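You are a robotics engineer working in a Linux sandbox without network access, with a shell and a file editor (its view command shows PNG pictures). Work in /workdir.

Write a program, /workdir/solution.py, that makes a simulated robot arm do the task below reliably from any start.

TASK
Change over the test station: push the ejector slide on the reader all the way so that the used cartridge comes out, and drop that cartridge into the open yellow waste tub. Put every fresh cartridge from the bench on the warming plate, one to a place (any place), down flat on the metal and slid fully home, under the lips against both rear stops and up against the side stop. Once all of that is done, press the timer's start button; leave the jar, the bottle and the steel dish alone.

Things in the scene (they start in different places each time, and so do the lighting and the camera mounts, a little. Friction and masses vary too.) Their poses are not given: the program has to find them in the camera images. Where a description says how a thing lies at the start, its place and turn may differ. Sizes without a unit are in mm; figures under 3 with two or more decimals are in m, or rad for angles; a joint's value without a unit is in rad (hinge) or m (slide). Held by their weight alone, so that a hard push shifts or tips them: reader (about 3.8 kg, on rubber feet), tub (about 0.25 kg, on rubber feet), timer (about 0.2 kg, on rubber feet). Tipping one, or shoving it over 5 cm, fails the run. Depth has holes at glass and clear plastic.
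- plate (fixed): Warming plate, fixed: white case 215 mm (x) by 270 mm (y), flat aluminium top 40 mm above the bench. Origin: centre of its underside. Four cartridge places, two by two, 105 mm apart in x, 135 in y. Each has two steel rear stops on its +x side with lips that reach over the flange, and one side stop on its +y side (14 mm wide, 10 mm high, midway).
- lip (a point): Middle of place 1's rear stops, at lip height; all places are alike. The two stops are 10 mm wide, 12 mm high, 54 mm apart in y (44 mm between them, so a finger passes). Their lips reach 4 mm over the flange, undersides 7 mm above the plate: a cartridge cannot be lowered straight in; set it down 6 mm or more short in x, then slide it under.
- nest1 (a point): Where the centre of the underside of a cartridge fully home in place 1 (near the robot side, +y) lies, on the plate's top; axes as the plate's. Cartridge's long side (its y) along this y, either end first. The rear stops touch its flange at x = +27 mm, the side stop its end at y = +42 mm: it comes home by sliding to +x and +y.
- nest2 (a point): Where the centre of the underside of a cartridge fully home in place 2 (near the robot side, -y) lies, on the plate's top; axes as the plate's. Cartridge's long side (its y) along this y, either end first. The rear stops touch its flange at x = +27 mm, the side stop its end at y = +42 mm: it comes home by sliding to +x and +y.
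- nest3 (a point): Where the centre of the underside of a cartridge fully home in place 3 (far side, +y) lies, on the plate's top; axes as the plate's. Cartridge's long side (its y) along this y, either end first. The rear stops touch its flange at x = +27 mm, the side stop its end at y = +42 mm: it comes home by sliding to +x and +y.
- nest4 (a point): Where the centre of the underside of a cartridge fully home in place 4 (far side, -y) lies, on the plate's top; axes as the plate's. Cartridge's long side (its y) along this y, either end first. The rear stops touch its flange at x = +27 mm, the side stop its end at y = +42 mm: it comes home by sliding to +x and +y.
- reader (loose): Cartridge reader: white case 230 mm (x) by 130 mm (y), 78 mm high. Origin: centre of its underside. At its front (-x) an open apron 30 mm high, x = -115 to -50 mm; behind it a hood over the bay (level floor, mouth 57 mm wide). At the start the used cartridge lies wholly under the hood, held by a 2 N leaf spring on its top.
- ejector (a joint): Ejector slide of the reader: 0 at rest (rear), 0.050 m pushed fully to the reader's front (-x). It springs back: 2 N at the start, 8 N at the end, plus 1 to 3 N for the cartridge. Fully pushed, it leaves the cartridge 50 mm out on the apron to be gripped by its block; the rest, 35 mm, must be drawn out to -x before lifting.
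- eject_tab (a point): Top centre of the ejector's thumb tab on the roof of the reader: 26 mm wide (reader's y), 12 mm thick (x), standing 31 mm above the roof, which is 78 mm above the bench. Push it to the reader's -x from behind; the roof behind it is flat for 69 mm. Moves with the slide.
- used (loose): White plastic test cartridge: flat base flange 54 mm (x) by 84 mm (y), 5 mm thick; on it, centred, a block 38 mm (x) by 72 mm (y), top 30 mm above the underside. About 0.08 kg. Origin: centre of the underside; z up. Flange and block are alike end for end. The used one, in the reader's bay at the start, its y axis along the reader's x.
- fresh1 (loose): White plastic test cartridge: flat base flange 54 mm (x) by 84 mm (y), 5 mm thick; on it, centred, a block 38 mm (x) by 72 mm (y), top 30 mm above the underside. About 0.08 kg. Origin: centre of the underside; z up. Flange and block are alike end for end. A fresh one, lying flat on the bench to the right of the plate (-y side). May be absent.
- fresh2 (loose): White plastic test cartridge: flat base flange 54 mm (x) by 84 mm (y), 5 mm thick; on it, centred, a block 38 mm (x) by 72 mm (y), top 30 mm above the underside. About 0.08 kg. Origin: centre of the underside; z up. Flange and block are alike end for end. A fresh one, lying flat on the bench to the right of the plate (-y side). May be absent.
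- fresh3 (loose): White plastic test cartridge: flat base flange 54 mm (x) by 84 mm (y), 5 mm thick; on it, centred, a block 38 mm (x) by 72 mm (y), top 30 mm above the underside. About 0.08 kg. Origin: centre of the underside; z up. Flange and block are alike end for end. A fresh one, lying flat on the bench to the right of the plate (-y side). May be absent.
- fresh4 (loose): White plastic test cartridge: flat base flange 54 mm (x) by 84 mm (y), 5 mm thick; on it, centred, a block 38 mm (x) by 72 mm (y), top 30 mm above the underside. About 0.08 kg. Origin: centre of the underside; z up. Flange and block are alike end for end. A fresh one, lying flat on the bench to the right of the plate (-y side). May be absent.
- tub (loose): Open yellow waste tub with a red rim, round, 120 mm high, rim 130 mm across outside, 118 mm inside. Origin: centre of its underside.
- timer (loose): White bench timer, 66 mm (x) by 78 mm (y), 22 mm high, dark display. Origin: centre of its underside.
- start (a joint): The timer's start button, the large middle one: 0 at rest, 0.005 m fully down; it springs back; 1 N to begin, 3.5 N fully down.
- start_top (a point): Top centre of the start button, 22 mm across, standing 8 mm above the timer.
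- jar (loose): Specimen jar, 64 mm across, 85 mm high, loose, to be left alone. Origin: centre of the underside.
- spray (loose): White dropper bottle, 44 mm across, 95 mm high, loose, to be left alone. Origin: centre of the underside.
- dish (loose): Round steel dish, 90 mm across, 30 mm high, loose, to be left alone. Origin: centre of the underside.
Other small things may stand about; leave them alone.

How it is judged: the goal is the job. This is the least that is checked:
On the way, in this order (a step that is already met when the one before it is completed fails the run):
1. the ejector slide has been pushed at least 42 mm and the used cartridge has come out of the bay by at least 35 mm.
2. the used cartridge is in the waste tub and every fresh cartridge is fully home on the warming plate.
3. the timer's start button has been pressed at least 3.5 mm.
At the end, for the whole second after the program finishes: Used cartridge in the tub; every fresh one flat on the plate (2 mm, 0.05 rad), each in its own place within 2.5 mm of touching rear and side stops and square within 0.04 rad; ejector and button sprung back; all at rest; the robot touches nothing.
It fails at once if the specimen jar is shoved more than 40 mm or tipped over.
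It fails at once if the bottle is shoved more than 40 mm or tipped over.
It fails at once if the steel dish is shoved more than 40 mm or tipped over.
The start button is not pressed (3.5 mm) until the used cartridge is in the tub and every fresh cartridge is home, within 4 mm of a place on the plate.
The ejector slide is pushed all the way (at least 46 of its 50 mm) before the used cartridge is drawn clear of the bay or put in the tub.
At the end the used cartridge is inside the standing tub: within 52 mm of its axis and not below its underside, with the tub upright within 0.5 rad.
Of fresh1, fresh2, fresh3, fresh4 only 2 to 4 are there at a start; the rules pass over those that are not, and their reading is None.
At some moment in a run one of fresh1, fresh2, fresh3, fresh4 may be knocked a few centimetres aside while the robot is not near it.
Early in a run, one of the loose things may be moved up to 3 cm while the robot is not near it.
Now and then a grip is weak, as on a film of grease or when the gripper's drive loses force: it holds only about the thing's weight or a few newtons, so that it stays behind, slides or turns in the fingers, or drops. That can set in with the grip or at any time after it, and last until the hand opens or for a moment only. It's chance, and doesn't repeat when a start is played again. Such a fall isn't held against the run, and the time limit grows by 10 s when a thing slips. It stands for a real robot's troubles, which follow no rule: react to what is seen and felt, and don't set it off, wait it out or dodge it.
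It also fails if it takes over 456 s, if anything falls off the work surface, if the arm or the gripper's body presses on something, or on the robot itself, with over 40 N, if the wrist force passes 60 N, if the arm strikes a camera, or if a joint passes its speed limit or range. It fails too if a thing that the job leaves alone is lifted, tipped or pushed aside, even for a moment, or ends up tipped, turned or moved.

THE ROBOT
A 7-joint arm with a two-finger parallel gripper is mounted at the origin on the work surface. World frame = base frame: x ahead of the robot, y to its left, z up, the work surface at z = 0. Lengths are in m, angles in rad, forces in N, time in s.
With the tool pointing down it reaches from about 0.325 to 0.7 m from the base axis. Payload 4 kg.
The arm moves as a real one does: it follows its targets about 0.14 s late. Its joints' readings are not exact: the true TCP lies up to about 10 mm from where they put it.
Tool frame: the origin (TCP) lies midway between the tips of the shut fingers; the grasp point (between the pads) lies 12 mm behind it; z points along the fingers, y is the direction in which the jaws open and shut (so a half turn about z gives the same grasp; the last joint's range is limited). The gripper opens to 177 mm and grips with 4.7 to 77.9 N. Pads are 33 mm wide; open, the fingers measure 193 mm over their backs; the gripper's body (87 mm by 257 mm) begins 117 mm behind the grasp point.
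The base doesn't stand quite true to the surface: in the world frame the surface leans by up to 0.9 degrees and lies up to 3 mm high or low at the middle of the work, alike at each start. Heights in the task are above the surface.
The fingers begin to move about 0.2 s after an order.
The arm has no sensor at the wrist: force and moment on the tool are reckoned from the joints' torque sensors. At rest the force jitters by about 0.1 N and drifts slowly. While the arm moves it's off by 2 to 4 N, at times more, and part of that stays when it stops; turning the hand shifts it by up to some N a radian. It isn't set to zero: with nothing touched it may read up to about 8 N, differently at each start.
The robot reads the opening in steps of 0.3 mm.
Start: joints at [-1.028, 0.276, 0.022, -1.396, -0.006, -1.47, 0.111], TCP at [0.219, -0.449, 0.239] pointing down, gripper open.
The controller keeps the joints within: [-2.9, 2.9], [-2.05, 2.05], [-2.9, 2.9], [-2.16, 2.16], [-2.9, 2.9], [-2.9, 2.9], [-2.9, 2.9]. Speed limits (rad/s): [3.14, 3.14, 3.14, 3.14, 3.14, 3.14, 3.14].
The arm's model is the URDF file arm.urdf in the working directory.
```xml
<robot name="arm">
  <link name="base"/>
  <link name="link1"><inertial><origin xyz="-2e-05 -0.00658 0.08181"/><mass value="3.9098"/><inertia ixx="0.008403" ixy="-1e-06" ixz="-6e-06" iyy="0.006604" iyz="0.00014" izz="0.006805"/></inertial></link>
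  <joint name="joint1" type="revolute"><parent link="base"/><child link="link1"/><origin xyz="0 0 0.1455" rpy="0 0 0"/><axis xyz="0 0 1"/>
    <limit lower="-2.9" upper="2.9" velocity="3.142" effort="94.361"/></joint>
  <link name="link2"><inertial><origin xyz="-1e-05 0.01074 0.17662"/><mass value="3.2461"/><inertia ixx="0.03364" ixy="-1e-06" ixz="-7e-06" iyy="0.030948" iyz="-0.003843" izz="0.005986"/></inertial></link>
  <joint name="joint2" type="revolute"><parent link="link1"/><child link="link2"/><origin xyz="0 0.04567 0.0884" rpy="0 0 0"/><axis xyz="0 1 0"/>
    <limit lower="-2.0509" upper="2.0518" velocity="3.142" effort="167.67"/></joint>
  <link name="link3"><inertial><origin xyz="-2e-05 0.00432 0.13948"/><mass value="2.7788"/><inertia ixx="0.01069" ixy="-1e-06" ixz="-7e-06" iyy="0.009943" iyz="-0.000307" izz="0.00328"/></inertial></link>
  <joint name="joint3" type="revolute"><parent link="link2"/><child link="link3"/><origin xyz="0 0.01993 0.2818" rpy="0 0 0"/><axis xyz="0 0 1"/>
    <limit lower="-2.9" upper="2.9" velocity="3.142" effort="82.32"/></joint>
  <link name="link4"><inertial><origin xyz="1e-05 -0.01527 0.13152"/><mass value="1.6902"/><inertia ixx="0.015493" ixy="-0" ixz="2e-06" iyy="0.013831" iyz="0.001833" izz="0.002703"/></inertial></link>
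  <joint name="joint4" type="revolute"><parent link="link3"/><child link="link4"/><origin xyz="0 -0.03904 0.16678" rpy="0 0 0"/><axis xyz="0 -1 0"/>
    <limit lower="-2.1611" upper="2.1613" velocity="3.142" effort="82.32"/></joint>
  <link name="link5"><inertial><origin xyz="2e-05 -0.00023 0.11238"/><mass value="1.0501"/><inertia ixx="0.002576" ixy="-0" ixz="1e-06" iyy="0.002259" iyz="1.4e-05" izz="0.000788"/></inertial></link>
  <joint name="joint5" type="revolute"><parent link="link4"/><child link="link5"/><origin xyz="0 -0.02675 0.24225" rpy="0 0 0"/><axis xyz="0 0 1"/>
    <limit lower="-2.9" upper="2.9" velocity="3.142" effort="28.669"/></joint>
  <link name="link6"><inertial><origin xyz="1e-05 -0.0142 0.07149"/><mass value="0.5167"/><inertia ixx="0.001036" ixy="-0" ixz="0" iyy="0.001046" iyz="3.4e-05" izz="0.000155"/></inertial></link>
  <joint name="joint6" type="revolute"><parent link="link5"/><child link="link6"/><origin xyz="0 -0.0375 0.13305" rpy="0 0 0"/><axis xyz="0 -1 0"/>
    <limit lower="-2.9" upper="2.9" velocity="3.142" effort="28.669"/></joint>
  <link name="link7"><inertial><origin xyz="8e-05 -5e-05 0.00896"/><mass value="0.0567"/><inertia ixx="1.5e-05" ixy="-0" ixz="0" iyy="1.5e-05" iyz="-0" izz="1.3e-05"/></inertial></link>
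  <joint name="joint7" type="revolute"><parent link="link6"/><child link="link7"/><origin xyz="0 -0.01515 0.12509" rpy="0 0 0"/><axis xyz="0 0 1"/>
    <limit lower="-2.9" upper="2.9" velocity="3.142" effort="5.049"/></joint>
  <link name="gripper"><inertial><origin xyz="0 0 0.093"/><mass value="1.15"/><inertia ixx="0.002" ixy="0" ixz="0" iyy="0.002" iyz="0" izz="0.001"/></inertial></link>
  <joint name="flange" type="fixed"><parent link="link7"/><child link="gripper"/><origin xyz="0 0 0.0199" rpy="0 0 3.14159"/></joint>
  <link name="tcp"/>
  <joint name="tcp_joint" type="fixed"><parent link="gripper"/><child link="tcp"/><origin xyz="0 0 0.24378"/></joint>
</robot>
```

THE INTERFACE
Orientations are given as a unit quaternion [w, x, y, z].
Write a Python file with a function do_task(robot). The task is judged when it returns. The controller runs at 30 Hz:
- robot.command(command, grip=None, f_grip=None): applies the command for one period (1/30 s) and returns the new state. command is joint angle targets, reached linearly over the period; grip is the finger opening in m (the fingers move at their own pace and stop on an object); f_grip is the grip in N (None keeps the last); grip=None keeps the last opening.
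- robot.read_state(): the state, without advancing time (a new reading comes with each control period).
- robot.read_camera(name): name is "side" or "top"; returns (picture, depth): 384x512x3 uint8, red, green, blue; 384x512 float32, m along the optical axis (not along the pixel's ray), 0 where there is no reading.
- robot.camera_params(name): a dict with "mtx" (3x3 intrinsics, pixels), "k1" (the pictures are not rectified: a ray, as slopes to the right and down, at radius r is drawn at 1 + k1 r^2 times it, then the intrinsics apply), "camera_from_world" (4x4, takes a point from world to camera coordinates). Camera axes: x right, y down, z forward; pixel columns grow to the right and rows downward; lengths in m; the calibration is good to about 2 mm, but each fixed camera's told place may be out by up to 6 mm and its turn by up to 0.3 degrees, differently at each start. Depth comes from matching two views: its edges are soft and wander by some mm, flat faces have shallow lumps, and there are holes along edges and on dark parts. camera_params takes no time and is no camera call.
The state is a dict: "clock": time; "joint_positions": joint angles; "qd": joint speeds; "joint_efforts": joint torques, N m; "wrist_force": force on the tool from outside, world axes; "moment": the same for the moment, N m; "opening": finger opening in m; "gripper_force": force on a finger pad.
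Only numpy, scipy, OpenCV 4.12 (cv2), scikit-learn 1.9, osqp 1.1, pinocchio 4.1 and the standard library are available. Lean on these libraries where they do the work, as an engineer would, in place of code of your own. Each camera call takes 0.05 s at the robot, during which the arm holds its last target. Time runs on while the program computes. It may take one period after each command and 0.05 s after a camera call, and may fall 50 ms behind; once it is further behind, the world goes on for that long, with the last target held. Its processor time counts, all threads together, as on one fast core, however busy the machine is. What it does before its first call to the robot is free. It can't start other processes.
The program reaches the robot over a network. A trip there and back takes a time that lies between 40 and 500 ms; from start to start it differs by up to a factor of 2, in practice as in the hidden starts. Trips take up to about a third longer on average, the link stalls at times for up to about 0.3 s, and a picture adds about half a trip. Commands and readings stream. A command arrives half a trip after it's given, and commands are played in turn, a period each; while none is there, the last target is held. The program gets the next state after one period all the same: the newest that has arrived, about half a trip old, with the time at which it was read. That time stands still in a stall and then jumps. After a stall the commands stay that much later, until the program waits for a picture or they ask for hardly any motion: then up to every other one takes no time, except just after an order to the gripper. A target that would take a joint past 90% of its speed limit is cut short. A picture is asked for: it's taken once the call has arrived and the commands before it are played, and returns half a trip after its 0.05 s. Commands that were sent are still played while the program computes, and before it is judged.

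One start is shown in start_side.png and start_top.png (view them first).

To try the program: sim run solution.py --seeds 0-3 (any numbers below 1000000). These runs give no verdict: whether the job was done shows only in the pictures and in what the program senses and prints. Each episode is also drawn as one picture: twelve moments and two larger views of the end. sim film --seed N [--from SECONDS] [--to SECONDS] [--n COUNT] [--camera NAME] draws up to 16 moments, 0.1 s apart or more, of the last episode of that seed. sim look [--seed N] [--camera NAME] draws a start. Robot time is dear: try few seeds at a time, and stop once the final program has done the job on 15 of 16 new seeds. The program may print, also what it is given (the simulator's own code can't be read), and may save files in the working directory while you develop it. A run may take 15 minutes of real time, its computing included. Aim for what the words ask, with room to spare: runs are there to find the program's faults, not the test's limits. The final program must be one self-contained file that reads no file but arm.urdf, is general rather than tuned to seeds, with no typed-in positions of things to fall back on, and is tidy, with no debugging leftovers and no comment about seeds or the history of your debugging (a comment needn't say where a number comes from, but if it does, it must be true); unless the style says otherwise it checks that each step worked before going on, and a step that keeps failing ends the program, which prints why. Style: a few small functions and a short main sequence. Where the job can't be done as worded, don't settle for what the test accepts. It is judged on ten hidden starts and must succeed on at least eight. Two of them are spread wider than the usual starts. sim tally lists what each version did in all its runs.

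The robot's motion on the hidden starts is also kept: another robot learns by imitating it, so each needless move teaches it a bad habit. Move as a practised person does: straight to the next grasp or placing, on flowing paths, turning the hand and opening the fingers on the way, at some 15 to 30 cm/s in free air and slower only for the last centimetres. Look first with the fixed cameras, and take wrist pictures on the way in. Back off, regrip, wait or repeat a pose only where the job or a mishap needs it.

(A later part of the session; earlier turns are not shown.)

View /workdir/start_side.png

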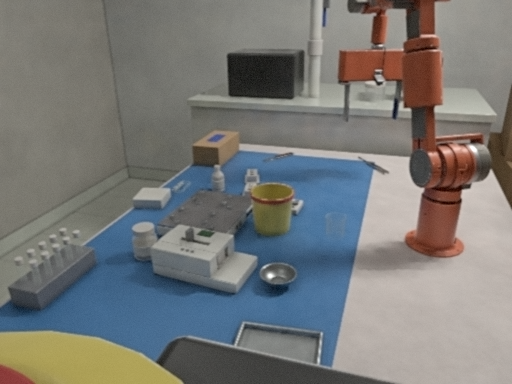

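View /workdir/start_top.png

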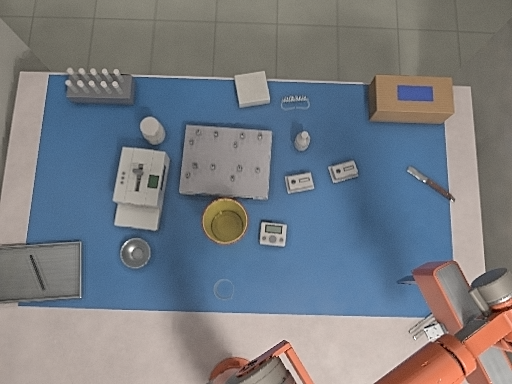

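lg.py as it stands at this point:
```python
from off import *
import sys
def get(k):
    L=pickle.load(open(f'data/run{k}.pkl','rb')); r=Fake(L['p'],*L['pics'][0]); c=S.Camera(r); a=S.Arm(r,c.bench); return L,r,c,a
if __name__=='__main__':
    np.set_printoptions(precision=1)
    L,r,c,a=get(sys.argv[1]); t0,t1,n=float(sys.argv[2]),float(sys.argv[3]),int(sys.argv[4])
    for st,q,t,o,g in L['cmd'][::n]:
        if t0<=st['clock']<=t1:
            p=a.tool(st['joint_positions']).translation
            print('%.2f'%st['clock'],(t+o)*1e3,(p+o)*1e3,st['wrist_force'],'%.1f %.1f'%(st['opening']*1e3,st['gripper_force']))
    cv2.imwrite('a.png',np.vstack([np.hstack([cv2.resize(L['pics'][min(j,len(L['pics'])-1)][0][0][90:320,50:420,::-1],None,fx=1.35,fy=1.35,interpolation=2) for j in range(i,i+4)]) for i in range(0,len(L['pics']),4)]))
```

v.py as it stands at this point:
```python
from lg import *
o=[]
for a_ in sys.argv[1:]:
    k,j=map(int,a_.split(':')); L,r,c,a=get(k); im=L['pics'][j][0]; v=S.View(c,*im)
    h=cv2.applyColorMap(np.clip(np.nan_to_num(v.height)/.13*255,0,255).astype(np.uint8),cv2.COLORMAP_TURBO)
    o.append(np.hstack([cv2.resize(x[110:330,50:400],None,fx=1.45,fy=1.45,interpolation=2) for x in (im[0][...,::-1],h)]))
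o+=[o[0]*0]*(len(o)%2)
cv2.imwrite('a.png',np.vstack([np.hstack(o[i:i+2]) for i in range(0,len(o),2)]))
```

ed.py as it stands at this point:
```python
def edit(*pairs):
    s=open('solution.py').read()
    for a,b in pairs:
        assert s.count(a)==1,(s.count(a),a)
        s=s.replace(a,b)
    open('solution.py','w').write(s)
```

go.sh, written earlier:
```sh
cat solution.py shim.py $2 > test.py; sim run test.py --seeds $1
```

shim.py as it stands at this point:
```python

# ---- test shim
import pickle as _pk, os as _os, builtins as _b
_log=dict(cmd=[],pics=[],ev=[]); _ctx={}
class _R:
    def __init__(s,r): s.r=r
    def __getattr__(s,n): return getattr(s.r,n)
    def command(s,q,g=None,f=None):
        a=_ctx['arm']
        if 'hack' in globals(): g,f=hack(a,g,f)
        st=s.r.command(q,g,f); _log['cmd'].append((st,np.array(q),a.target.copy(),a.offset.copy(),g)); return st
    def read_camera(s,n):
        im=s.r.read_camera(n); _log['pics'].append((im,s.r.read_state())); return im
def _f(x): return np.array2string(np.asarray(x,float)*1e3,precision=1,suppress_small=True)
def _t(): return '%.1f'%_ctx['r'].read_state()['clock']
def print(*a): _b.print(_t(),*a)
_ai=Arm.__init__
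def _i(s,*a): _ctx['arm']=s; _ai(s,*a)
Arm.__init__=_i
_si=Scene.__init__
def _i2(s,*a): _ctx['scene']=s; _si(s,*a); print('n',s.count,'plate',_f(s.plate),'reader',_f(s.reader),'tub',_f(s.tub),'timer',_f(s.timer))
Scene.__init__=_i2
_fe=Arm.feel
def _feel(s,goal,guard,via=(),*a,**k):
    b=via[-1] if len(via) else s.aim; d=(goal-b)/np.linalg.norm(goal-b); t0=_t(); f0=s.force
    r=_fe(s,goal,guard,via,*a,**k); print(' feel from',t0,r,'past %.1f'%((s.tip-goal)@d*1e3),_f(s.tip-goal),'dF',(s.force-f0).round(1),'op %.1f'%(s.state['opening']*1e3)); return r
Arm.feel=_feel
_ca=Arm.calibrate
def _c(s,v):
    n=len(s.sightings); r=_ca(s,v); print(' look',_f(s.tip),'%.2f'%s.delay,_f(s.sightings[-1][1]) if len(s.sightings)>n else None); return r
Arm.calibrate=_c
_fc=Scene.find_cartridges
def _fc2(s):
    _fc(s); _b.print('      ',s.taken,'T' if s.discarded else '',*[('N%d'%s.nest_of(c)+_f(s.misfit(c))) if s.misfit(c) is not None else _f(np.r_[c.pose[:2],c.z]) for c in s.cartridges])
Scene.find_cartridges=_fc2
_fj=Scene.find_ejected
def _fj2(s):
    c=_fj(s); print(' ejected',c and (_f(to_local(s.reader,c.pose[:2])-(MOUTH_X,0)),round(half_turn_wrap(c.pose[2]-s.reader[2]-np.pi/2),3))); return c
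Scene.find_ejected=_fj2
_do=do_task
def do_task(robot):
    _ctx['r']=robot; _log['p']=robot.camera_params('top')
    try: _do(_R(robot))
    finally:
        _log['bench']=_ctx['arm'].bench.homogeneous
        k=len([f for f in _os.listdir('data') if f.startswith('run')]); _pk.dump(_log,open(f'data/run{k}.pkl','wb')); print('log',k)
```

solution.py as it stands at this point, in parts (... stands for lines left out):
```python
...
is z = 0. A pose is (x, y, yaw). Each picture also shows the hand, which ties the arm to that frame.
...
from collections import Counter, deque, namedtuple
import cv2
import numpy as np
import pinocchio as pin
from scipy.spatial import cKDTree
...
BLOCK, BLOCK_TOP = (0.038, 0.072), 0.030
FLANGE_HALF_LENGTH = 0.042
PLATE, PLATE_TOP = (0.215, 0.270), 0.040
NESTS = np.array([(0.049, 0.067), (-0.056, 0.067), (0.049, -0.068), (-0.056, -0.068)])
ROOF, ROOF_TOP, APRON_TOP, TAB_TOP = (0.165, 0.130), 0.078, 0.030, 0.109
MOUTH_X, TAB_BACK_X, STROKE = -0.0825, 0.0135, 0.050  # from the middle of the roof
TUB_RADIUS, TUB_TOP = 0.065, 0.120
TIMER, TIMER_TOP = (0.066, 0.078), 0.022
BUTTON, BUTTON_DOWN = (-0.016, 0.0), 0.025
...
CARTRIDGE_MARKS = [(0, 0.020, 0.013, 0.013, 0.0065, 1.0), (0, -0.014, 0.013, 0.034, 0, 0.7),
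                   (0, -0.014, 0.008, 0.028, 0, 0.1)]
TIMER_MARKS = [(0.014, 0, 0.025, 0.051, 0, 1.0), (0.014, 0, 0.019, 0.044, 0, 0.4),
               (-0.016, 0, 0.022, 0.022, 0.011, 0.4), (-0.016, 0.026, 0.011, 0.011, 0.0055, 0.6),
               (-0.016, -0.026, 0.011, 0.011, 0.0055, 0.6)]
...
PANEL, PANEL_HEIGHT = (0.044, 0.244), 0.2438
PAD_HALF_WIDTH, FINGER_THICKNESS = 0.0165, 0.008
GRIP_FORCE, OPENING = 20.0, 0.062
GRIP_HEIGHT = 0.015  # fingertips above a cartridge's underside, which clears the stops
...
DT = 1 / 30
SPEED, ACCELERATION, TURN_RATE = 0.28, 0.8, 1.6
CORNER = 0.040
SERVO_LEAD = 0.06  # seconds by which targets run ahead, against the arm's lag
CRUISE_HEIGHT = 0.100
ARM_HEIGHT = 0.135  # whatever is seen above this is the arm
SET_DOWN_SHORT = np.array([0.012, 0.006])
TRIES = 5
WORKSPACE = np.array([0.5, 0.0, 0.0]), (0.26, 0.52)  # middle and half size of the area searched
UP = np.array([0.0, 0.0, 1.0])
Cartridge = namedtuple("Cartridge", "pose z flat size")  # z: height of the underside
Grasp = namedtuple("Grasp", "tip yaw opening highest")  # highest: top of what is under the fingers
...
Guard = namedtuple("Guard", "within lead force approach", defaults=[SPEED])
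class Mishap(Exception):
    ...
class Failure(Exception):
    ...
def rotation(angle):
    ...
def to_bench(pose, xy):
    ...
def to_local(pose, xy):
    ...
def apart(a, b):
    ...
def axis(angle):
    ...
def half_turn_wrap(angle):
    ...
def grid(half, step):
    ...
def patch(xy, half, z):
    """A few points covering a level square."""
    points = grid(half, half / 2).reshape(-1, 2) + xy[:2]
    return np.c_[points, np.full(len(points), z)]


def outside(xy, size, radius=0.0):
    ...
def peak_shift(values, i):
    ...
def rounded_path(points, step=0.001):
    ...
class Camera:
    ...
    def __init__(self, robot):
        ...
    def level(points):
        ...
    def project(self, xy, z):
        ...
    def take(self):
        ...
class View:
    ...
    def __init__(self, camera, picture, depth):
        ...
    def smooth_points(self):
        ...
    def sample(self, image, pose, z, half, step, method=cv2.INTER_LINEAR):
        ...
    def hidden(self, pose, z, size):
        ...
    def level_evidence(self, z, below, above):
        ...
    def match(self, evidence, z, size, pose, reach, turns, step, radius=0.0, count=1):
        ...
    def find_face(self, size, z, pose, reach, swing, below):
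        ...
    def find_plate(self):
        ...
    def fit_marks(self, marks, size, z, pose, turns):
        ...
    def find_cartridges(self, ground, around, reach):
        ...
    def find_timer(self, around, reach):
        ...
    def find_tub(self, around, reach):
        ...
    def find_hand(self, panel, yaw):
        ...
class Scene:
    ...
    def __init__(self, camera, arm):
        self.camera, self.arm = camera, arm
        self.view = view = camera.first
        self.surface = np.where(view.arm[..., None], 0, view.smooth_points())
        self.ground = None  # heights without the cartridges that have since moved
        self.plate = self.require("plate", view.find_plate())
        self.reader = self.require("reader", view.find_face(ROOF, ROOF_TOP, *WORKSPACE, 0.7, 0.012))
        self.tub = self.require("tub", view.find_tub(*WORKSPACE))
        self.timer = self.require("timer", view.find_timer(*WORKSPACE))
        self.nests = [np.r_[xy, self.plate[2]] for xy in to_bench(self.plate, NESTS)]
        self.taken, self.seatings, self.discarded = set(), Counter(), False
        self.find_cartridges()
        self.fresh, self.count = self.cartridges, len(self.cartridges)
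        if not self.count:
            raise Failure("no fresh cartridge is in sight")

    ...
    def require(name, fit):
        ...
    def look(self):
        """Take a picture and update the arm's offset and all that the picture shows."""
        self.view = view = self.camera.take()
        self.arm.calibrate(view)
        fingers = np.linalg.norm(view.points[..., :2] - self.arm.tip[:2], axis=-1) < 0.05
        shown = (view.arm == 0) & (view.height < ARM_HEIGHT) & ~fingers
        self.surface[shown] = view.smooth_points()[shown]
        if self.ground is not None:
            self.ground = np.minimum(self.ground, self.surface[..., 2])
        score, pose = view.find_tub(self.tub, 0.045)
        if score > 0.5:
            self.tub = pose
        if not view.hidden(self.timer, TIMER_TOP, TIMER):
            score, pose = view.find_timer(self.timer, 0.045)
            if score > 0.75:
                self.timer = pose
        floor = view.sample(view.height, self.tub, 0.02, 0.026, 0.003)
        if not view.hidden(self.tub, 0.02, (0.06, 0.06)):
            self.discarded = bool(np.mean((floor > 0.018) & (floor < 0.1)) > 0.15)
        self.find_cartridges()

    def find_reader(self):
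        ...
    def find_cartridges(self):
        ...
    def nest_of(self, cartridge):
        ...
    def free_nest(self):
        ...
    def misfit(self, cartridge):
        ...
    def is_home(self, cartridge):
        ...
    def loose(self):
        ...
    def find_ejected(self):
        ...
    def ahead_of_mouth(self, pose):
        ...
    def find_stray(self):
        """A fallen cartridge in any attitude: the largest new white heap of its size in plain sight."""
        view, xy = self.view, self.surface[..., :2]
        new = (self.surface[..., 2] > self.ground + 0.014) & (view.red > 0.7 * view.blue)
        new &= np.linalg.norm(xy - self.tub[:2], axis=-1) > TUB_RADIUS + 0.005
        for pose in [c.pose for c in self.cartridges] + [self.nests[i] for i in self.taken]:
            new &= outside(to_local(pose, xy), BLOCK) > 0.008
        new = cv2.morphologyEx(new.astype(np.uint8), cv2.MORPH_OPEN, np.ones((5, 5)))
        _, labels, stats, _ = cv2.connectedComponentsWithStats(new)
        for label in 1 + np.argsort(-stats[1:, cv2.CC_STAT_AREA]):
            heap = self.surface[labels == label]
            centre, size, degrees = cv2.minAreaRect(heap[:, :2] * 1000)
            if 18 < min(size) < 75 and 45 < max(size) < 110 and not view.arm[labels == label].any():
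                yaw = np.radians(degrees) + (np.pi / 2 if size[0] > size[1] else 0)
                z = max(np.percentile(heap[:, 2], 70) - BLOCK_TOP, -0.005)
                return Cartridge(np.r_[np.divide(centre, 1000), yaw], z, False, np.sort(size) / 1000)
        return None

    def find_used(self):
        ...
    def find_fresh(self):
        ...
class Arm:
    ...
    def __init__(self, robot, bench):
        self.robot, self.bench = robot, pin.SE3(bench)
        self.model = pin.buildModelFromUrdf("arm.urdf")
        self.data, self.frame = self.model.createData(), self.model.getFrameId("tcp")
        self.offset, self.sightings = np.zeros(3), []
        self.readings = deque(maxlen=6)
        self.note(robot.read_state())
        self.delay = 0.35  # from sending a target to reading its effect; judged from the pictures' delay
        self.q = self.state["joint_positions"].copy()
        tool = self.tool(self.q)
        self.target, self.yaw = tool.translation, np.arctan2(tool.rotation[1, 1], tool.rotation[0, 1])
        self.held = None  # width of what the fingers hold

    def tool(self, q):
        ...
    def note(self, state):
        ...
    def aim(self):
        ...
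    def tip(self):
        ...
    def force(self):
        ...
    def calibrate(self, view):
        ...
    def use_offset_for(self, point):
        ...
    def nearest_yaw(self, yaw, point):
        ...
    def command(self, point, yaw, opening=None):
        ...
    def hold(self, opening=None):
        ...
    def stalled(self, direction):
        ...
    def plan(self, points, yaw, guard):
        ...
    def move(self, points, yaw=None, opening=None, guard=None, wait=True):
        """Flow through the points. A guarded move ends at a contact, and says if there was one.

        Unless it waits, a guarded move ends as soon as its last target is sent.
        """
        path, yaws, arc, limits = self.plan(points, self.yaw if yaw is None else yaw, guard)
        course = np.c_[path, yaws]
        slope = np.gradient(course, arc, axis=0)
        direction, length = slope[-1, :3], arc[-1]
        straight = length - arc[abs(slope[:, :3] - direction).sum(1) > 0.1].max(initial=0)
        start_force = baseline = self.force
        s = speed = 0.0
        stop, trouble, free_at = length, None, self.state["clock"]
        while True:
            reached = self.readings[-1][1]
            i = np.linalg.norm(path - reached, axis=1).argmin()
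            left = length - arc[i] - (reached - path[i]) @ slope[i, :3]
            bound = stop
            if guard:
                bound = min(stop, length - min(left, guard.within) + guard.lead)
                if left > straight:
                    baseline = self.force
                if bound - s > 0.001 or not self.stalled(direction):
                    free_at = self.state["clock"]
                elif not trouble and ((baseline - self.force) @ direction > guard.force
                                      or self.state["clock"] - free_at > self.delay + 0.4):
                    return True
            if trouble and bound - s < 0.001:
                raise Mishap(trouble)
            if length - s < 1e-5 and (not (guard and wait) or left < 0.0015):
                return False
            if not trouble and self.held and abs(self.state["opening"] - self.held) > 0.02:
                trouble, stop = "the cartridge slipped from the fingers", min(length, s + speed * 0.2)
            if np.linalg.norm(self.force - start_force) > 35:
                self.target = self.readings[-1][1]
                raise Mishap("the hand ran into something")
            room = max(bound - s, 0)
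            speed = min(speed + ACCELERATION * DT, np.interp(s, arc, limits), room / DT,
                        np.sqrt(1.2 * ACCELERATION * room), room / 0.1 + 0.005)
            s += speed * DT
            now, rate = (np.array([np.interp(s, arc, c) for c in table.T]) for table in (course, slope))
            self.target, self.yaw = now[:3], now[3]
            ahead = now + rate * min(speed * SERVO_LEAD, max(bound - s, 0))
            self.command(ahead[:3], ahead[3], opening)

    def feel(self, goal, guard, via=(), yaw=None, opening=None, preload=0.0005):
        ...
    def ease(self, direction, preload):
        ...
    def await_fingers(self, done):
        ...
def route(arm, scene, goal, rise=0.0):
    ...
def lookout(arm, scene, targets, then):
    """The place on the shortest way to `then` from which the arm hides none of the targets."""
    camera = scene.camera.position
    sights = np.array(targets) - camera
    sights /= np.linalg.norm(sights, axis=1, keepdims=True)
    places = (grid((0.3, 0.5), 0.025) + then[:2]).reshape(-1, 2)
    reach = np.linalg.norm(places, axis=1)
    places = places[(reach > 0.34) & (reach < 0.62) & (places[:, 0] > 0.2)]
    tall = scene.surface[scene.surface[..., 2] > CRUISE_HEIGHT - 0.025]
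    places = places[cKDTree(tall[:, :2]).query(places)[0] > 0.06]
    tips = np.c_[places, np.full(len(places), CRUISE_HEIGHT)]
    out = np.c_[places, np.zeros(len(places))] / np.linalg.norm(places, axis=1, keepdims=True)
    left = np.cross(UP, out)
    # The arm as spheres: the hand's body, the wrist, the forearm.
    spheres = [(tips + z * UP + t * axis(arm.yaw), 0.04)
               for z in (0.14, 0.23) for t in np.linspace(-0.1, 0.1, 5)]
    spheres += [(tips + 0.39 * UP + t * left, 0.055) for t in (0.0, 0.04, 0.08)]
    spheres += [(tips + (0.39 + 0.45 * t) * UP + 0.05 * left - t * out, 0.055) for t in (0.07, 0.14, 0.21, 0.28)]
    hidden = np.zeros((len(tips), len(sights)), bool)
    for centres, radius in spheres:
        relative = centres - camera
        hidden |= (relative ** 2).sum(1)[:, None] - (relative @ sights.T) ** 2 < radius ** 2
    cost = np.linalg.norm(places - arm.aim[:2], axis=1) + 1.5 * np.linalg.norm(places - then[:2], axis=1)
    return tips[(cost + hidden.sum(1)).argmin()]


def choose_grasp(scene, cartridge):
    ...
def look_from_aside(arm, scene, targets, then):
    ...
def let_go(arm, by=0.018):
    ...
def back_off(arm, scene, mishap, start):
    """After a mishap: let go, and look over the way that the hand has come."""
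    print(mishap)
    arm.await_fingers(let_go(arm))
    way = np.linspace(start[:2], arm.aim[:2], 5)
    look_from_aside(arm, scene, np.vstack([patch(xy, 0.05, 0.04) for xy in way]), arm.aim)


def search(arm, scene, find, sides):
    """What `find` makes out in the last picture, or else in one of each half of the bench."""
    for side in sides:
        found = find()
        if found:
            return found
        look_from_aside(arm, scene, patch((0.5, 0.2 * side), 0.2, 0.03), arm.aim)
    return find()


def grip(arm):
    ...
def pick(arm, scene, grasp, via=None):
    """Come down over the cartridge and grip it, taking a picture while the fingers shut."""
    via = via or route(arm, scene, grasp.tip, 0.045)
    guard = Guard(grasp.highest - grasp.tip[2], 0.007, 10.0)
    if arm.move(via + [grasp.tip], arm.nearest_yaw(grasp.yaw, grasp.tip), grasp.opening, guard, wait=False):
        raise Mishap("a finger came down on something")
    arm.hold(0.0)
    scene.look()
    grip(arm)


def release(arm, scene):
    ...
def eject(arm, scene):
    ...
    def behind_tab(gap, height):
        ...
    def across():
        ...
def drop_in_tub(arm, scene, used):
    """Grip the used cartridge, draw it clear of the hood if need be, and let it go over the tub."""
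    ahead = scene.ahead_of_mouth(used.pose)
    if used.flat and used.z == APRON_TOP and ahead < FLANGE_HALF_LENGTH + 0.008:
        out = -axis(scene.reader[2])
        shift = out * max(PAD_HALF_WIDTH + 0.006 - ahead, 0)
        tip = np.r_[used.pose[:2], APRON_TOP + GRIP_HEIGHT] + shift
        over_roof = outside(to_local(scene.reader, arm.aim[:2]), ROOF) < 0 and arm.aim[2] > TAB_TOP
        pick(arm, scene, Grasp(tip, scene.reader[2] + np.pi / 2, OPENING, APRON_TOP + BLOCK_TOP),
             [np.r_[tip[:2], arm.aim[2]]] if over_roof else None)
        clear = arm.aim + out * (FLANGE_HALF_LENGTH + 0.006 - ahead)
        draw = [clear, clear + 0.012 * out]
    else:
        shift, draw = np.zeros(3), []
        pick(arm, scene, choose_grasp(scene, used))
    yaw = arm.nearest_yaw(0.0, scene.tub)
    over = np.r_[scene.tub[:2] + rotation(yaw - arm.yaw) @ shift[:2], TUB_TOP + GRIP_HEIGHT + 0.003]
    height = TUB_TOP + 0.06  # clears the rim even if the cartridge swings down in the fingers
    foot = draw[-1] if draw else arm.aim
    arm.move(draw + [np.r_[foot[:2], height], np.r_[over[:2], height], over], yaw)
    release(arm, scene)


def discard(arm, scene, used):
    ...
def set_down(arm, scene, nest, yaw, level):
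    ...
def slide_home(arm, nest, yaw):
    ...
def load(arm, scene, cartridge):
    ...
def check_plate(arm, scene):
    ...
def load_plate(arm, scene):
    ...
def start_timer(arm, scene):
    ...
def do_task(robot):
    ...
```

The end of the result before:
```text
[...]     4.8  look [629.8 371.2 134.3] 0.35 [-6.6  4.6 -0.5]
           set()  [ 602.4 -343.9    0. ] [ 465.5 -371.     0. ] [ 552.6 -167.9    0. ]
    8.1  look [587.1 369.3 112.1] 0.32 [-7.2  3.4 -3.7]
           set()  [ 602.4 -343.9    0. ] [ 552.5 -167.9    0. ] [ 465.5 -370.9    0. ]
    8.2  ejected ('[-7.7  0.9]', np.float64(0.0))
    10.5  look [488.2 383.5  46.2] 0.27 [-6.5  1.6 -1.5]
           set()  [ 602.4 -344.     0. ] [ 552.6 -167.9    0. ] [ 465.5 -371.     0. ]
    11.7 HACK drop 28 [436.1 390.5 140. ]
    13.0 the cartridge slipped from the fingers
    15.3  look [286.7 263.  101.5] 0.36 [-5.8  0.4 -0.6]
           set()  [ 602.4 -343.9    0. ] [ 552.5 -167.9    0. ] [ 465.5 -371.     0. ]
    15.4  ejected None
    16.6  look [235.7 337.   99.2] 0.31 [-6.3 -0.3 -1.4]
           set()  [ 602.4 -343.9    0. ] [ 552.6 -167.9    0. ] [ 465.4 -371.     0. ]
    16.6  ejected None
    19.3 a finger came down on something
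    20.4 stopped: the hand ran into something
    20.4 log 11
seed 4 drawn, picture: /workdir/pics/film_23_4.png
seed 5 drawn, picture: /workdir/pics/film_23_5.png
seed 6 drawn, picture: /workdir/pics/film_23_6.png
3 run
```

```bash
cd /workdir; python lg.py 11 17.5 21 4;  python lg.py 12 54 60 8; python v.py 10:4 10:5 10:6 11:4 11:5 12:5 12:14 12:17
```

View /workdir/a.png

```text
17.51 [261.6 365.1 100. ] [251.3 354.7  99.9] [-3.6  4.2  0.7] 71.1 0.0
17.65 [264.4 368.2  99.8] [254.4 358.1  99.9] [-3.7  4.3  0.5] 71.6 0.0
17.79 [267.3 371.4  99.3] [257.4 361.5  99.9] [-3.5  3.2  0.4] 71.6 0.0
17.93 [270.4 374.8  98.3] [260.3 364.6  99.9] [-4.6  3.4  1.3] 71.6 0.0
18.06 [273.8 378.6  96.5] [263.1 367.8  99.8] [-4.6  3.7  1. ] 71.6 0.0
18.19 [277.9 383.1  92.7] [266.  371.   99.4] [-3.3  4.2  1. ] 71.6 0.0
18.31 [283.6 389.3  81.6] [268.6 373.9  98.7] [-5.2  2.4  1.4] 71.6 0.0
18.43 [286.1 392.2  57.4] [271.6 377.2  97.3] [-4.9  1.2 -0.4] 71.6 0.0
18.55 [286.1 392.2  38.4] [274.5 380.2  95.1] [-4.1  1.1  1.3] 71.6 0.0
18.72 [286.1 392.2  28.8] [280.4 386.5  86.4] [-4.2  0.7  0.7] 71.6 0.0
18.85 [286.1 392.2  25.7] [286.  393.7  67.5] [-4.   1.6  0. ] 71.6 0.0
18.99 [286.1 392.2  22.8] [286.3 394.   44.9] [-5.   1.2 -0.3] 71.6 0.0
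19.12 [286.1 392.2  21.9] [286.3 393.6  32.7] [-3.5  0.6  0.6] 71.6 0.0
19.24 [286.1 392.2  21.9] [286.2 393.2  28.9] [-3.4  1.6 13.3] 71.6 6.4
19.39 [286.1 392.2  21.8] [286.2 393.3  28.7] [-6.7 -3.2 36.5] 71.6 17.5
19.49 [286.1 392.2  21.8] [286.2 393.3  28.7] [-7.4 -4.6 41.4] 71.6 19.9
19.66 [286.1 392.2  21.8] [286.2 393.3  28.7] [-7.6 -4.9 43.3] 71.6 20.9
19.79 [286.1 392.2  21.8] [287.3 393.2  28.8] [-5.4 -3.9 41.3] 73.8 19.9
19.88 [286.1 392.2  22.7] [292.9 392.   29.1] [-4.  -0.2 35.7] 85.4 17.8
20.06 [286.1 392.2  35.2] [294.8 391.7  29.3] [-1.7 -0.5 35.1] 89.5 17.3
20.15 [286.1 392.3  61.5] [294.9 391.7  29.3] [-1.8 -0.2 35.3] 89.5 17.3
20.15 [286.1 395.1  86.5] [294.9 391.7  29.3] [-1.8 -0.2 35.3] 89.5 17.3
54.00 [567.  -51.3  69.3] [567.  -51.4  71.8] [ 0.3 -7.2  0.7] 37.8 20.4
54.34 [567.  -51.3  69. ] [567.2 -51.3  71.5] [-1.6 -5.4  8.3] 37.8 20.3
54.61 [567.  -51.3  71.7] [567.2 -51.3  71.4] [-2.1 -5.  10.9] 37.8 20.3
54.84 [567.  -51.3  71.7] [567.2 -51.3  71.4] [-2.4 -4.7 11.5] 37.8 20.3
55.14 [567.  -51.3  69.1] [567.  -51.4  70.7] [ 0.8 -8.  -0.4] 47.6 0.0
55.38 [567.  -51.3  65.7] [566.6 -51.4  70.8] [ 1.3 -7.1 -1.1] 47.9 0.0
55.67 [567.  -51.3  63.8] [567.7 -51.3  67.6] [ 0.9 -6.3 -0.2] 47.9 0.0
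55.95 [567.  -51.3  60.8] [567.2 -51.3  65.3] [ 0.2 -6.3 -0.2] 47.9 0.0
56.22 [567.  -51.3  57.5] [567.  -51.3  61.8] [ 0.1 -7.6 -0.7] 47.9 0.0
56.44 [567.  -51.3  55. ] [567.  -51.2  59.6] [ 1.  -6.7  1. ] 47.9 0.0
56.73 [567.  -51.3  55. ] [567.  -51.2  56.5] [ 1.5 -7.5 -0.2] 47.9 0.0
57.02 [567.  -51.3  55. ] [567.  -51.2  55.1] [ 1.5 -6.9 -0.2] 47.1 0.0
57.28 [567.2 -47.1  55. ] [567.  -51.1  55. ] [ 0.8 -6.4  0.3] 37.8 20.0
57.55 [567.7 -36.7  55. ] [567.  -51.1  55. ] [ 0.8 -6.   0.9] 37.8 20.0
57.81 [568.4 -40.2  55. ] [566.9 -48.1  55.3] [  1.  -10.9   1.7] 37.8 20.0
58.08 [579.  -40.7  55. ] [566.8 -47.7  55.7] [  0.7 -20.8   2.8] 37.8 20.0
58.35 [584.5 -41.   55. ] [569.4 -48.3  55.5] [ -3.  -12.8   7.2] 37.8 20.0
58.59 [585. -41.  55.] [577.2 -48.7  55.5] [ -3.7 -12.9   7.2] 37.8 20.0
58.88 [586.1 -41.   55. ] [580.3 -48.8  55.5] [ -4.7 -13.9   8. ] 37.8 20.0
59.67 [580.4 -48.4  60.5] [580.4 -43.2  52.5] [-0.1 -6.1 -0.6] 54.9 0.0
59.99 [574.5 -38.4  93.8] [580.5 -46.5  55. ] [ 1.5 -4.7 -1.1] 55.7 0.0
```

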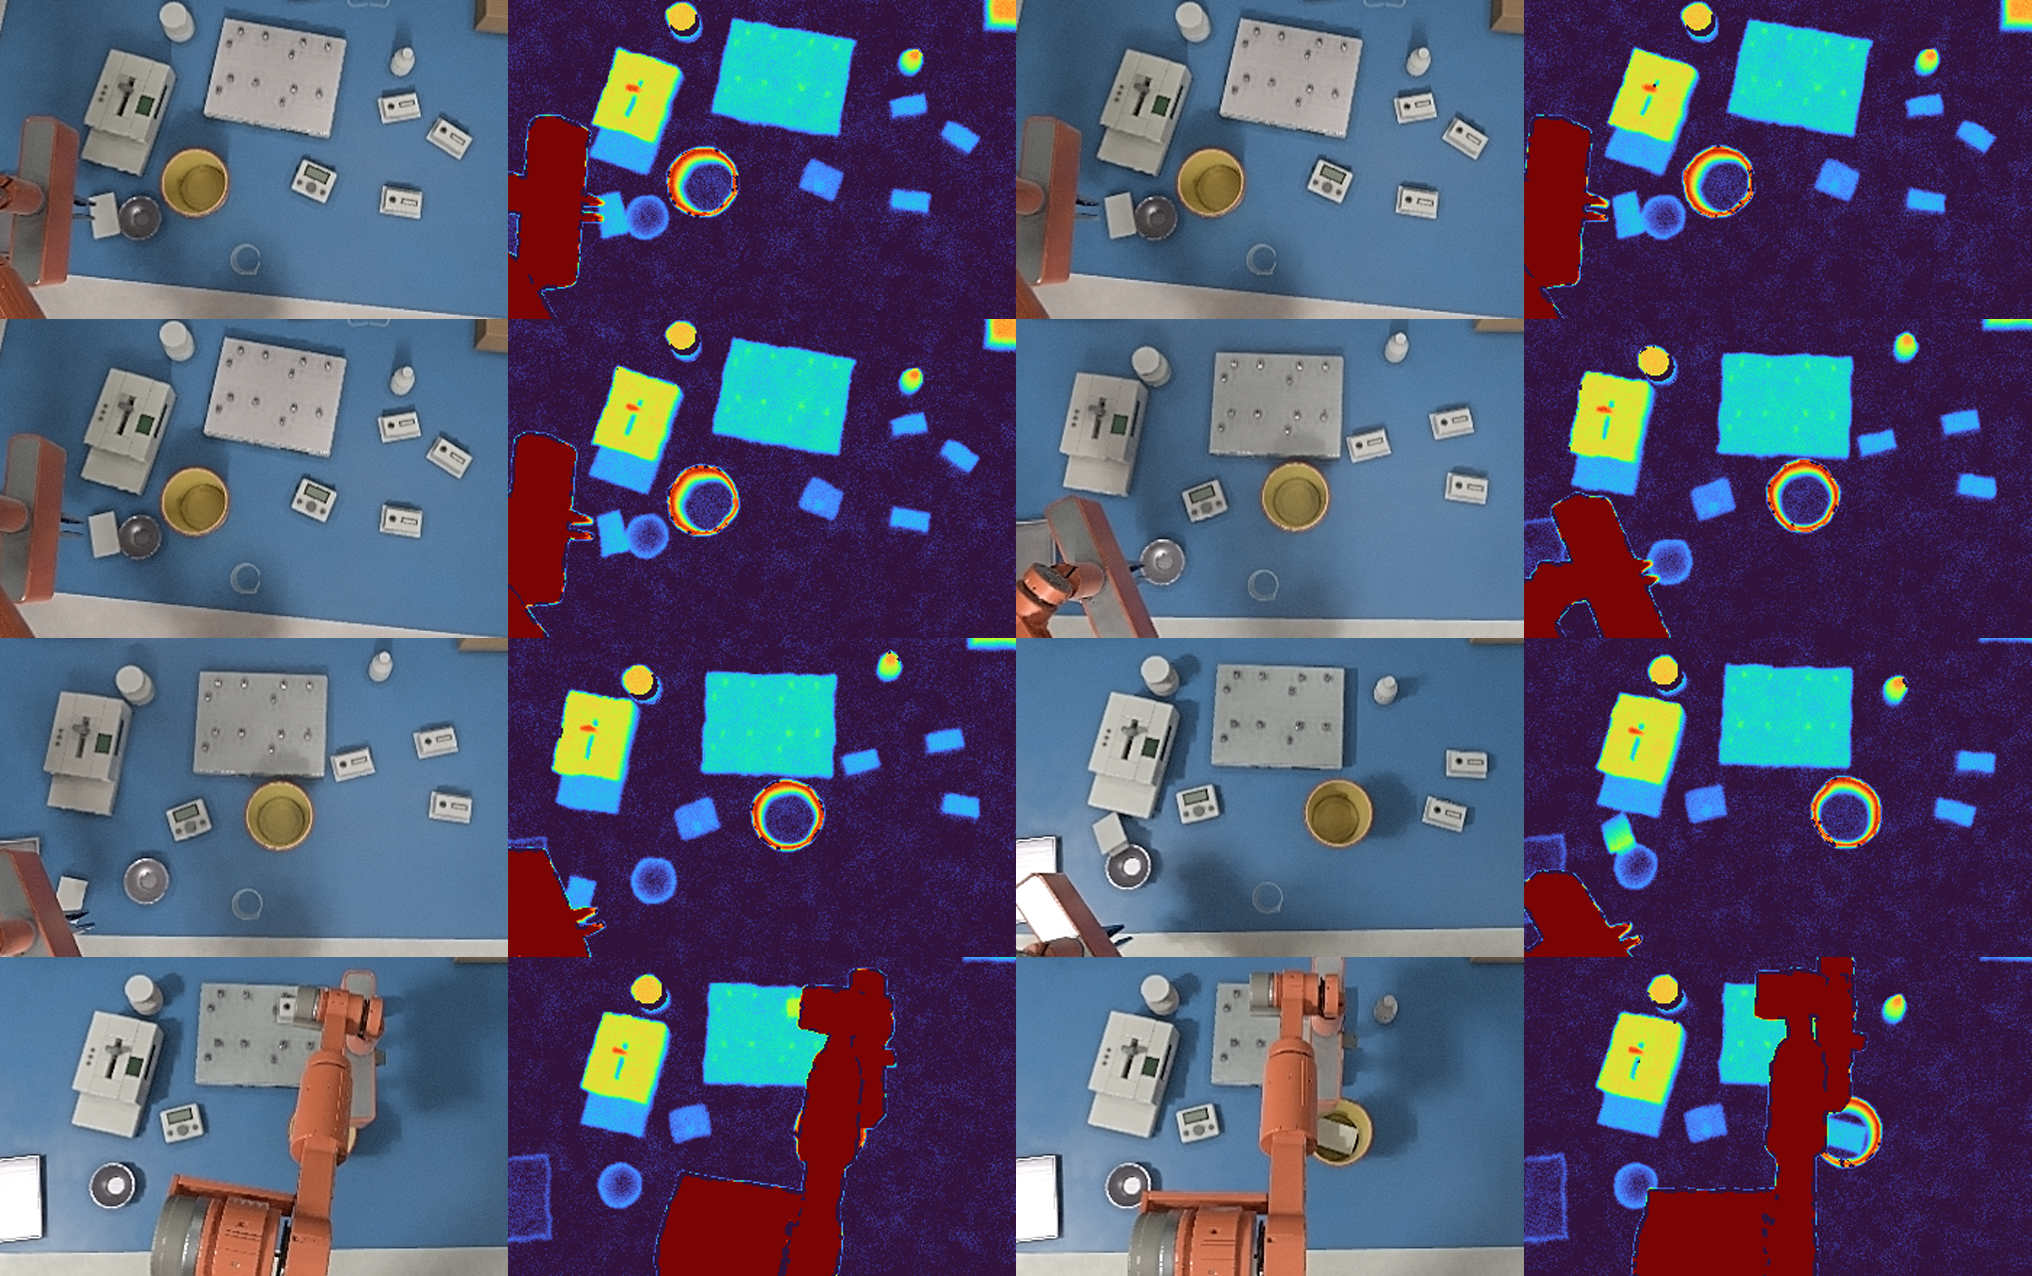

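```bash
cd /workdir; python - <<'E'
from ed import edit
edit(
('''        shown = (view.arm == 0) & (view.height < ARM_HEIGHT) & ~fingers
        self.surface[shown] = view.smooth_points()[shown]
''','''        self.covered = (view.arm > 0) | fingers & (view.height > self.arm.tip[2] - 0.03)
        self.surface[~self.covered] = view.smooth_points()[~self.covered]
'''),
("        self.surface = np.where(view.arm[..., None]","        self.covered = view.arm > 0\n        self.surface = np.where(self.covered[..., None]"),
("        new &= np.linalg.norm(xy - self.tub[:2]","        new &= outside(xy - WORKSPACE[0][:2], 2 * np.array(WORKSPACE[1])) < 0.08\n        new &= np.linalg.norm(xy - self.tub[:2]"),
('''            if 18 < min(size) < 75 and 45 < max(size) < 110 and not view.arm[labels == label].any():
''','''            around = cv2.dilate((labels == label).astype(np.uint8), np.ones((5, 5))) > 0
            if 18 < min(size) < 75 and 45 < max(size) < 110 and not self.covered[around].any():
'''),
("grid(half, half / 2)","grid(half, half / 4)"),
("patch((0.5, 0.2 * side), 0.2, 0.03)","patch((0.48, 0.24 * side), 0.26, 0.03)"),
("(grid((0.3, 0.5), 0.025) + then[:2])","(grid((0.4, 0.8), 0.025) + then[:2])"),
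("(places[:, 0] > 0.2)]","(places[:, 0] > 0.22)]"),
("        start_force = baseline = self.force\n","        baseline = self.force\n        too_hard = max(35, np.linalg.norm(baseline - self.rest_force) + 10)\n"),
("np.linalg.norm(self.force - start_force) > 35","np.linalg.norm(self.force - self.rest_force) > too_hard"),
("        self.held = None  #","        self.rest_force = self.force\n        self.held = None  #"),
("Guard(grasp.highest - grasp.tip[2], 0.007, 10.0)","Guard(grasp.highest - grasp.tip[2], 0.0065, 10.0)"),
('''        raise Mishap("a finger came down''','''        arm.ease(-UP, -0.002)
        raise Mishap("a finger came down'''),
('''(FLANGE_HALF_LENGTH + 0.006 - ahead)
        draw = [clear, clear + 0.012 * out]''','''max(FLANGE_HALF_LENGTH + 0.001 - ahead, 0.001)
        draw = [clear, clear + 0.009 * out]'''),
("np.vstack([patch(xy, 0.05, 0.04) for xy in way])","np.vstack([patch(xy, 0.05, 0.04)[::4] for xy in way])"),
)
s=open('shim.py').read().replace("def _t()","_V=0\ndef _t()").replace("print(' feel from'","(print if _V or not r else id if 0 else (lambda *a:0))(' feel from'").replace("r=_ca(s,v); print(","r=_ca(s,v); (print if _V or len(s.sightings)==n else (lambda *a:0))(")
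s=s.replace("    _fc(s); _b.print('      ',","    _fc(s); (print if any(s.nest_of(c) is not None for c in s.cartridges) else (lambda *a:0))('  ',")
open('shim.py','w').write(s)
E
sed -i 's/in (1,3,5)/in (1,4)/' hk.py; sh go.sh 6-8 hk.py
```

```text
seed 6: ran (63.03 s, 1.0 s of it while the program computed)
  peaks (forces smoothed over 0.04 s; joint_speed as a share of its limit): {'wrist_N': 21.31, 'joint_speed': 0.34}
  printed:
    0.4 n 3 plate [633.   20.4 -20.1] reader [ 592.1  371.4 -123.5] tub [434.9 -23.1   0. ] timer [431.2 165.8 369.9]
    8.2  ejected ('[-6.4 -3.1]', np.float64(0.0))
    12.0 HACK drop 36 [441.6 363.9 178.6]
    13.4 the cartridge slipped from the fingers
    16.1  ejected None
    35.0    {1} T N1[ -0.3   0.4 -15.5]
    35.8 HACK drop 20 [ 608.8 -308.6   99.9]
    37.1 the cartridge slipped from the fingers
    42.6    {1} T [ 465.5 -371.     0. ] N1[ -0.3   0.4 -16.5]
    51.9    {1, 2} T N1[ -0.3   0.5 -16.7] N2[ -0.4   0.7 -15.3]
    59.2    {1, 2, 3} T N3[ -0.4   0.8 -16.5] N1[ -0.2   0.5 -12.7] N2[ -0.4   0.7 -13.8]
    61.5    {1, 2, 3} T N1[ -0.2   0.5 -13.1] N3[ -0.4   0.8 -13.9] N2[ -0.4   0.8 -14.1]
    61.5 done
    61.6 log 14
seed 7: ran (66.51 s, 0.99 s of it while the program computed)
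  peaks (forces smoothed over 0.04 s; joint_speed as a share of its limit): {'wrist_N': 43.68, 'joint_speed': 0.6}
  printed:
    0.4 n 3 plate [630.4   4.9 -53.1] reader [583.9 350.6  36.7] tub [428.3 -83.5   0. ] timer [446.8  64.6 -37. ]
    8.0  ejected ('[-5.5  0.9]', np.float64(0.0))
    11.8 HACK drop 35 [428.8 325.4 176.4]
    13.4 the cartridge slipped from the fingers
    16.0  ejected None
    33.8 the hand ran into something
    36.2    {1} T [ 412.6 -241.9    0. ] N1[-0.8  0.2 18.4]
    38.8    {1} T N1[-0.8  0.2 17. ]
    39.7 HACK drop 20 [ 445.3 -230.2   99.9]
    40.9 the cartridge slipped from the fingers
    46.5    {1} T N1[-0.8  0.2 18.7]
    54.8    {1, 2} T N1[-0.8  0.2 16.7] N2[-0.5 -0.  10.1]
    62.2    {1, 2, 3} T N3[-0.7 -0.1 13.9] N1[-0.8  0.2 18.6] N2[-0.5 -0.  10.8]
    65.0    {1, 2, 3} T N3[-0.7 -0.1 14.9] N2[-0.5  0.   9.9]
    65.0 done
    65.1 log 15
seed 8: ran (58.9 s, 0.67 s of it while the program computed)
  peaks (forces smoothed over 0.04 s; joint_speed as a share of its limit): {'wrist_N': 24.24, 'joint_speed': 0.4}
  printed:
    0.7 n 2 plate [657.1  25.3  53.2] reader [ 537.8  302.1 -127.8] tub [460.4 116.4   0. ] timer [417.2 -35.7 110.8]
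    8.8  ejected ('[-11.5   0.8]', np.float64(0.0))
    13.6 HACK drop 41 [415.5 258.6 180. ]
    14.8 the cartridge slipped from the fingers
    18.0  ejected None
    46.4    {2} T N2[-0.4 -0.1 -3.5]
    47.9 HACK drop 45 [593.  -54.   78.6]
    54.5    {2, 3} T N3[-0.7 -0.  -3.3] N2[-0.2 -0.2 -6.2]
    57.3    {2, 3} T N2[-0.2 -0.2 -6.8] N3[-0.7 -0.1 -2.7]
    57.3 done
    57.4 log 13
seed 6 drawn, picture: /workdir/pics/film_26_6.png
seed 7 drawn, picture: /workdir/pics/film_26_7.png
seed 8 drawn, picture: /workdir/pics/film_26_8.png
3 run
```

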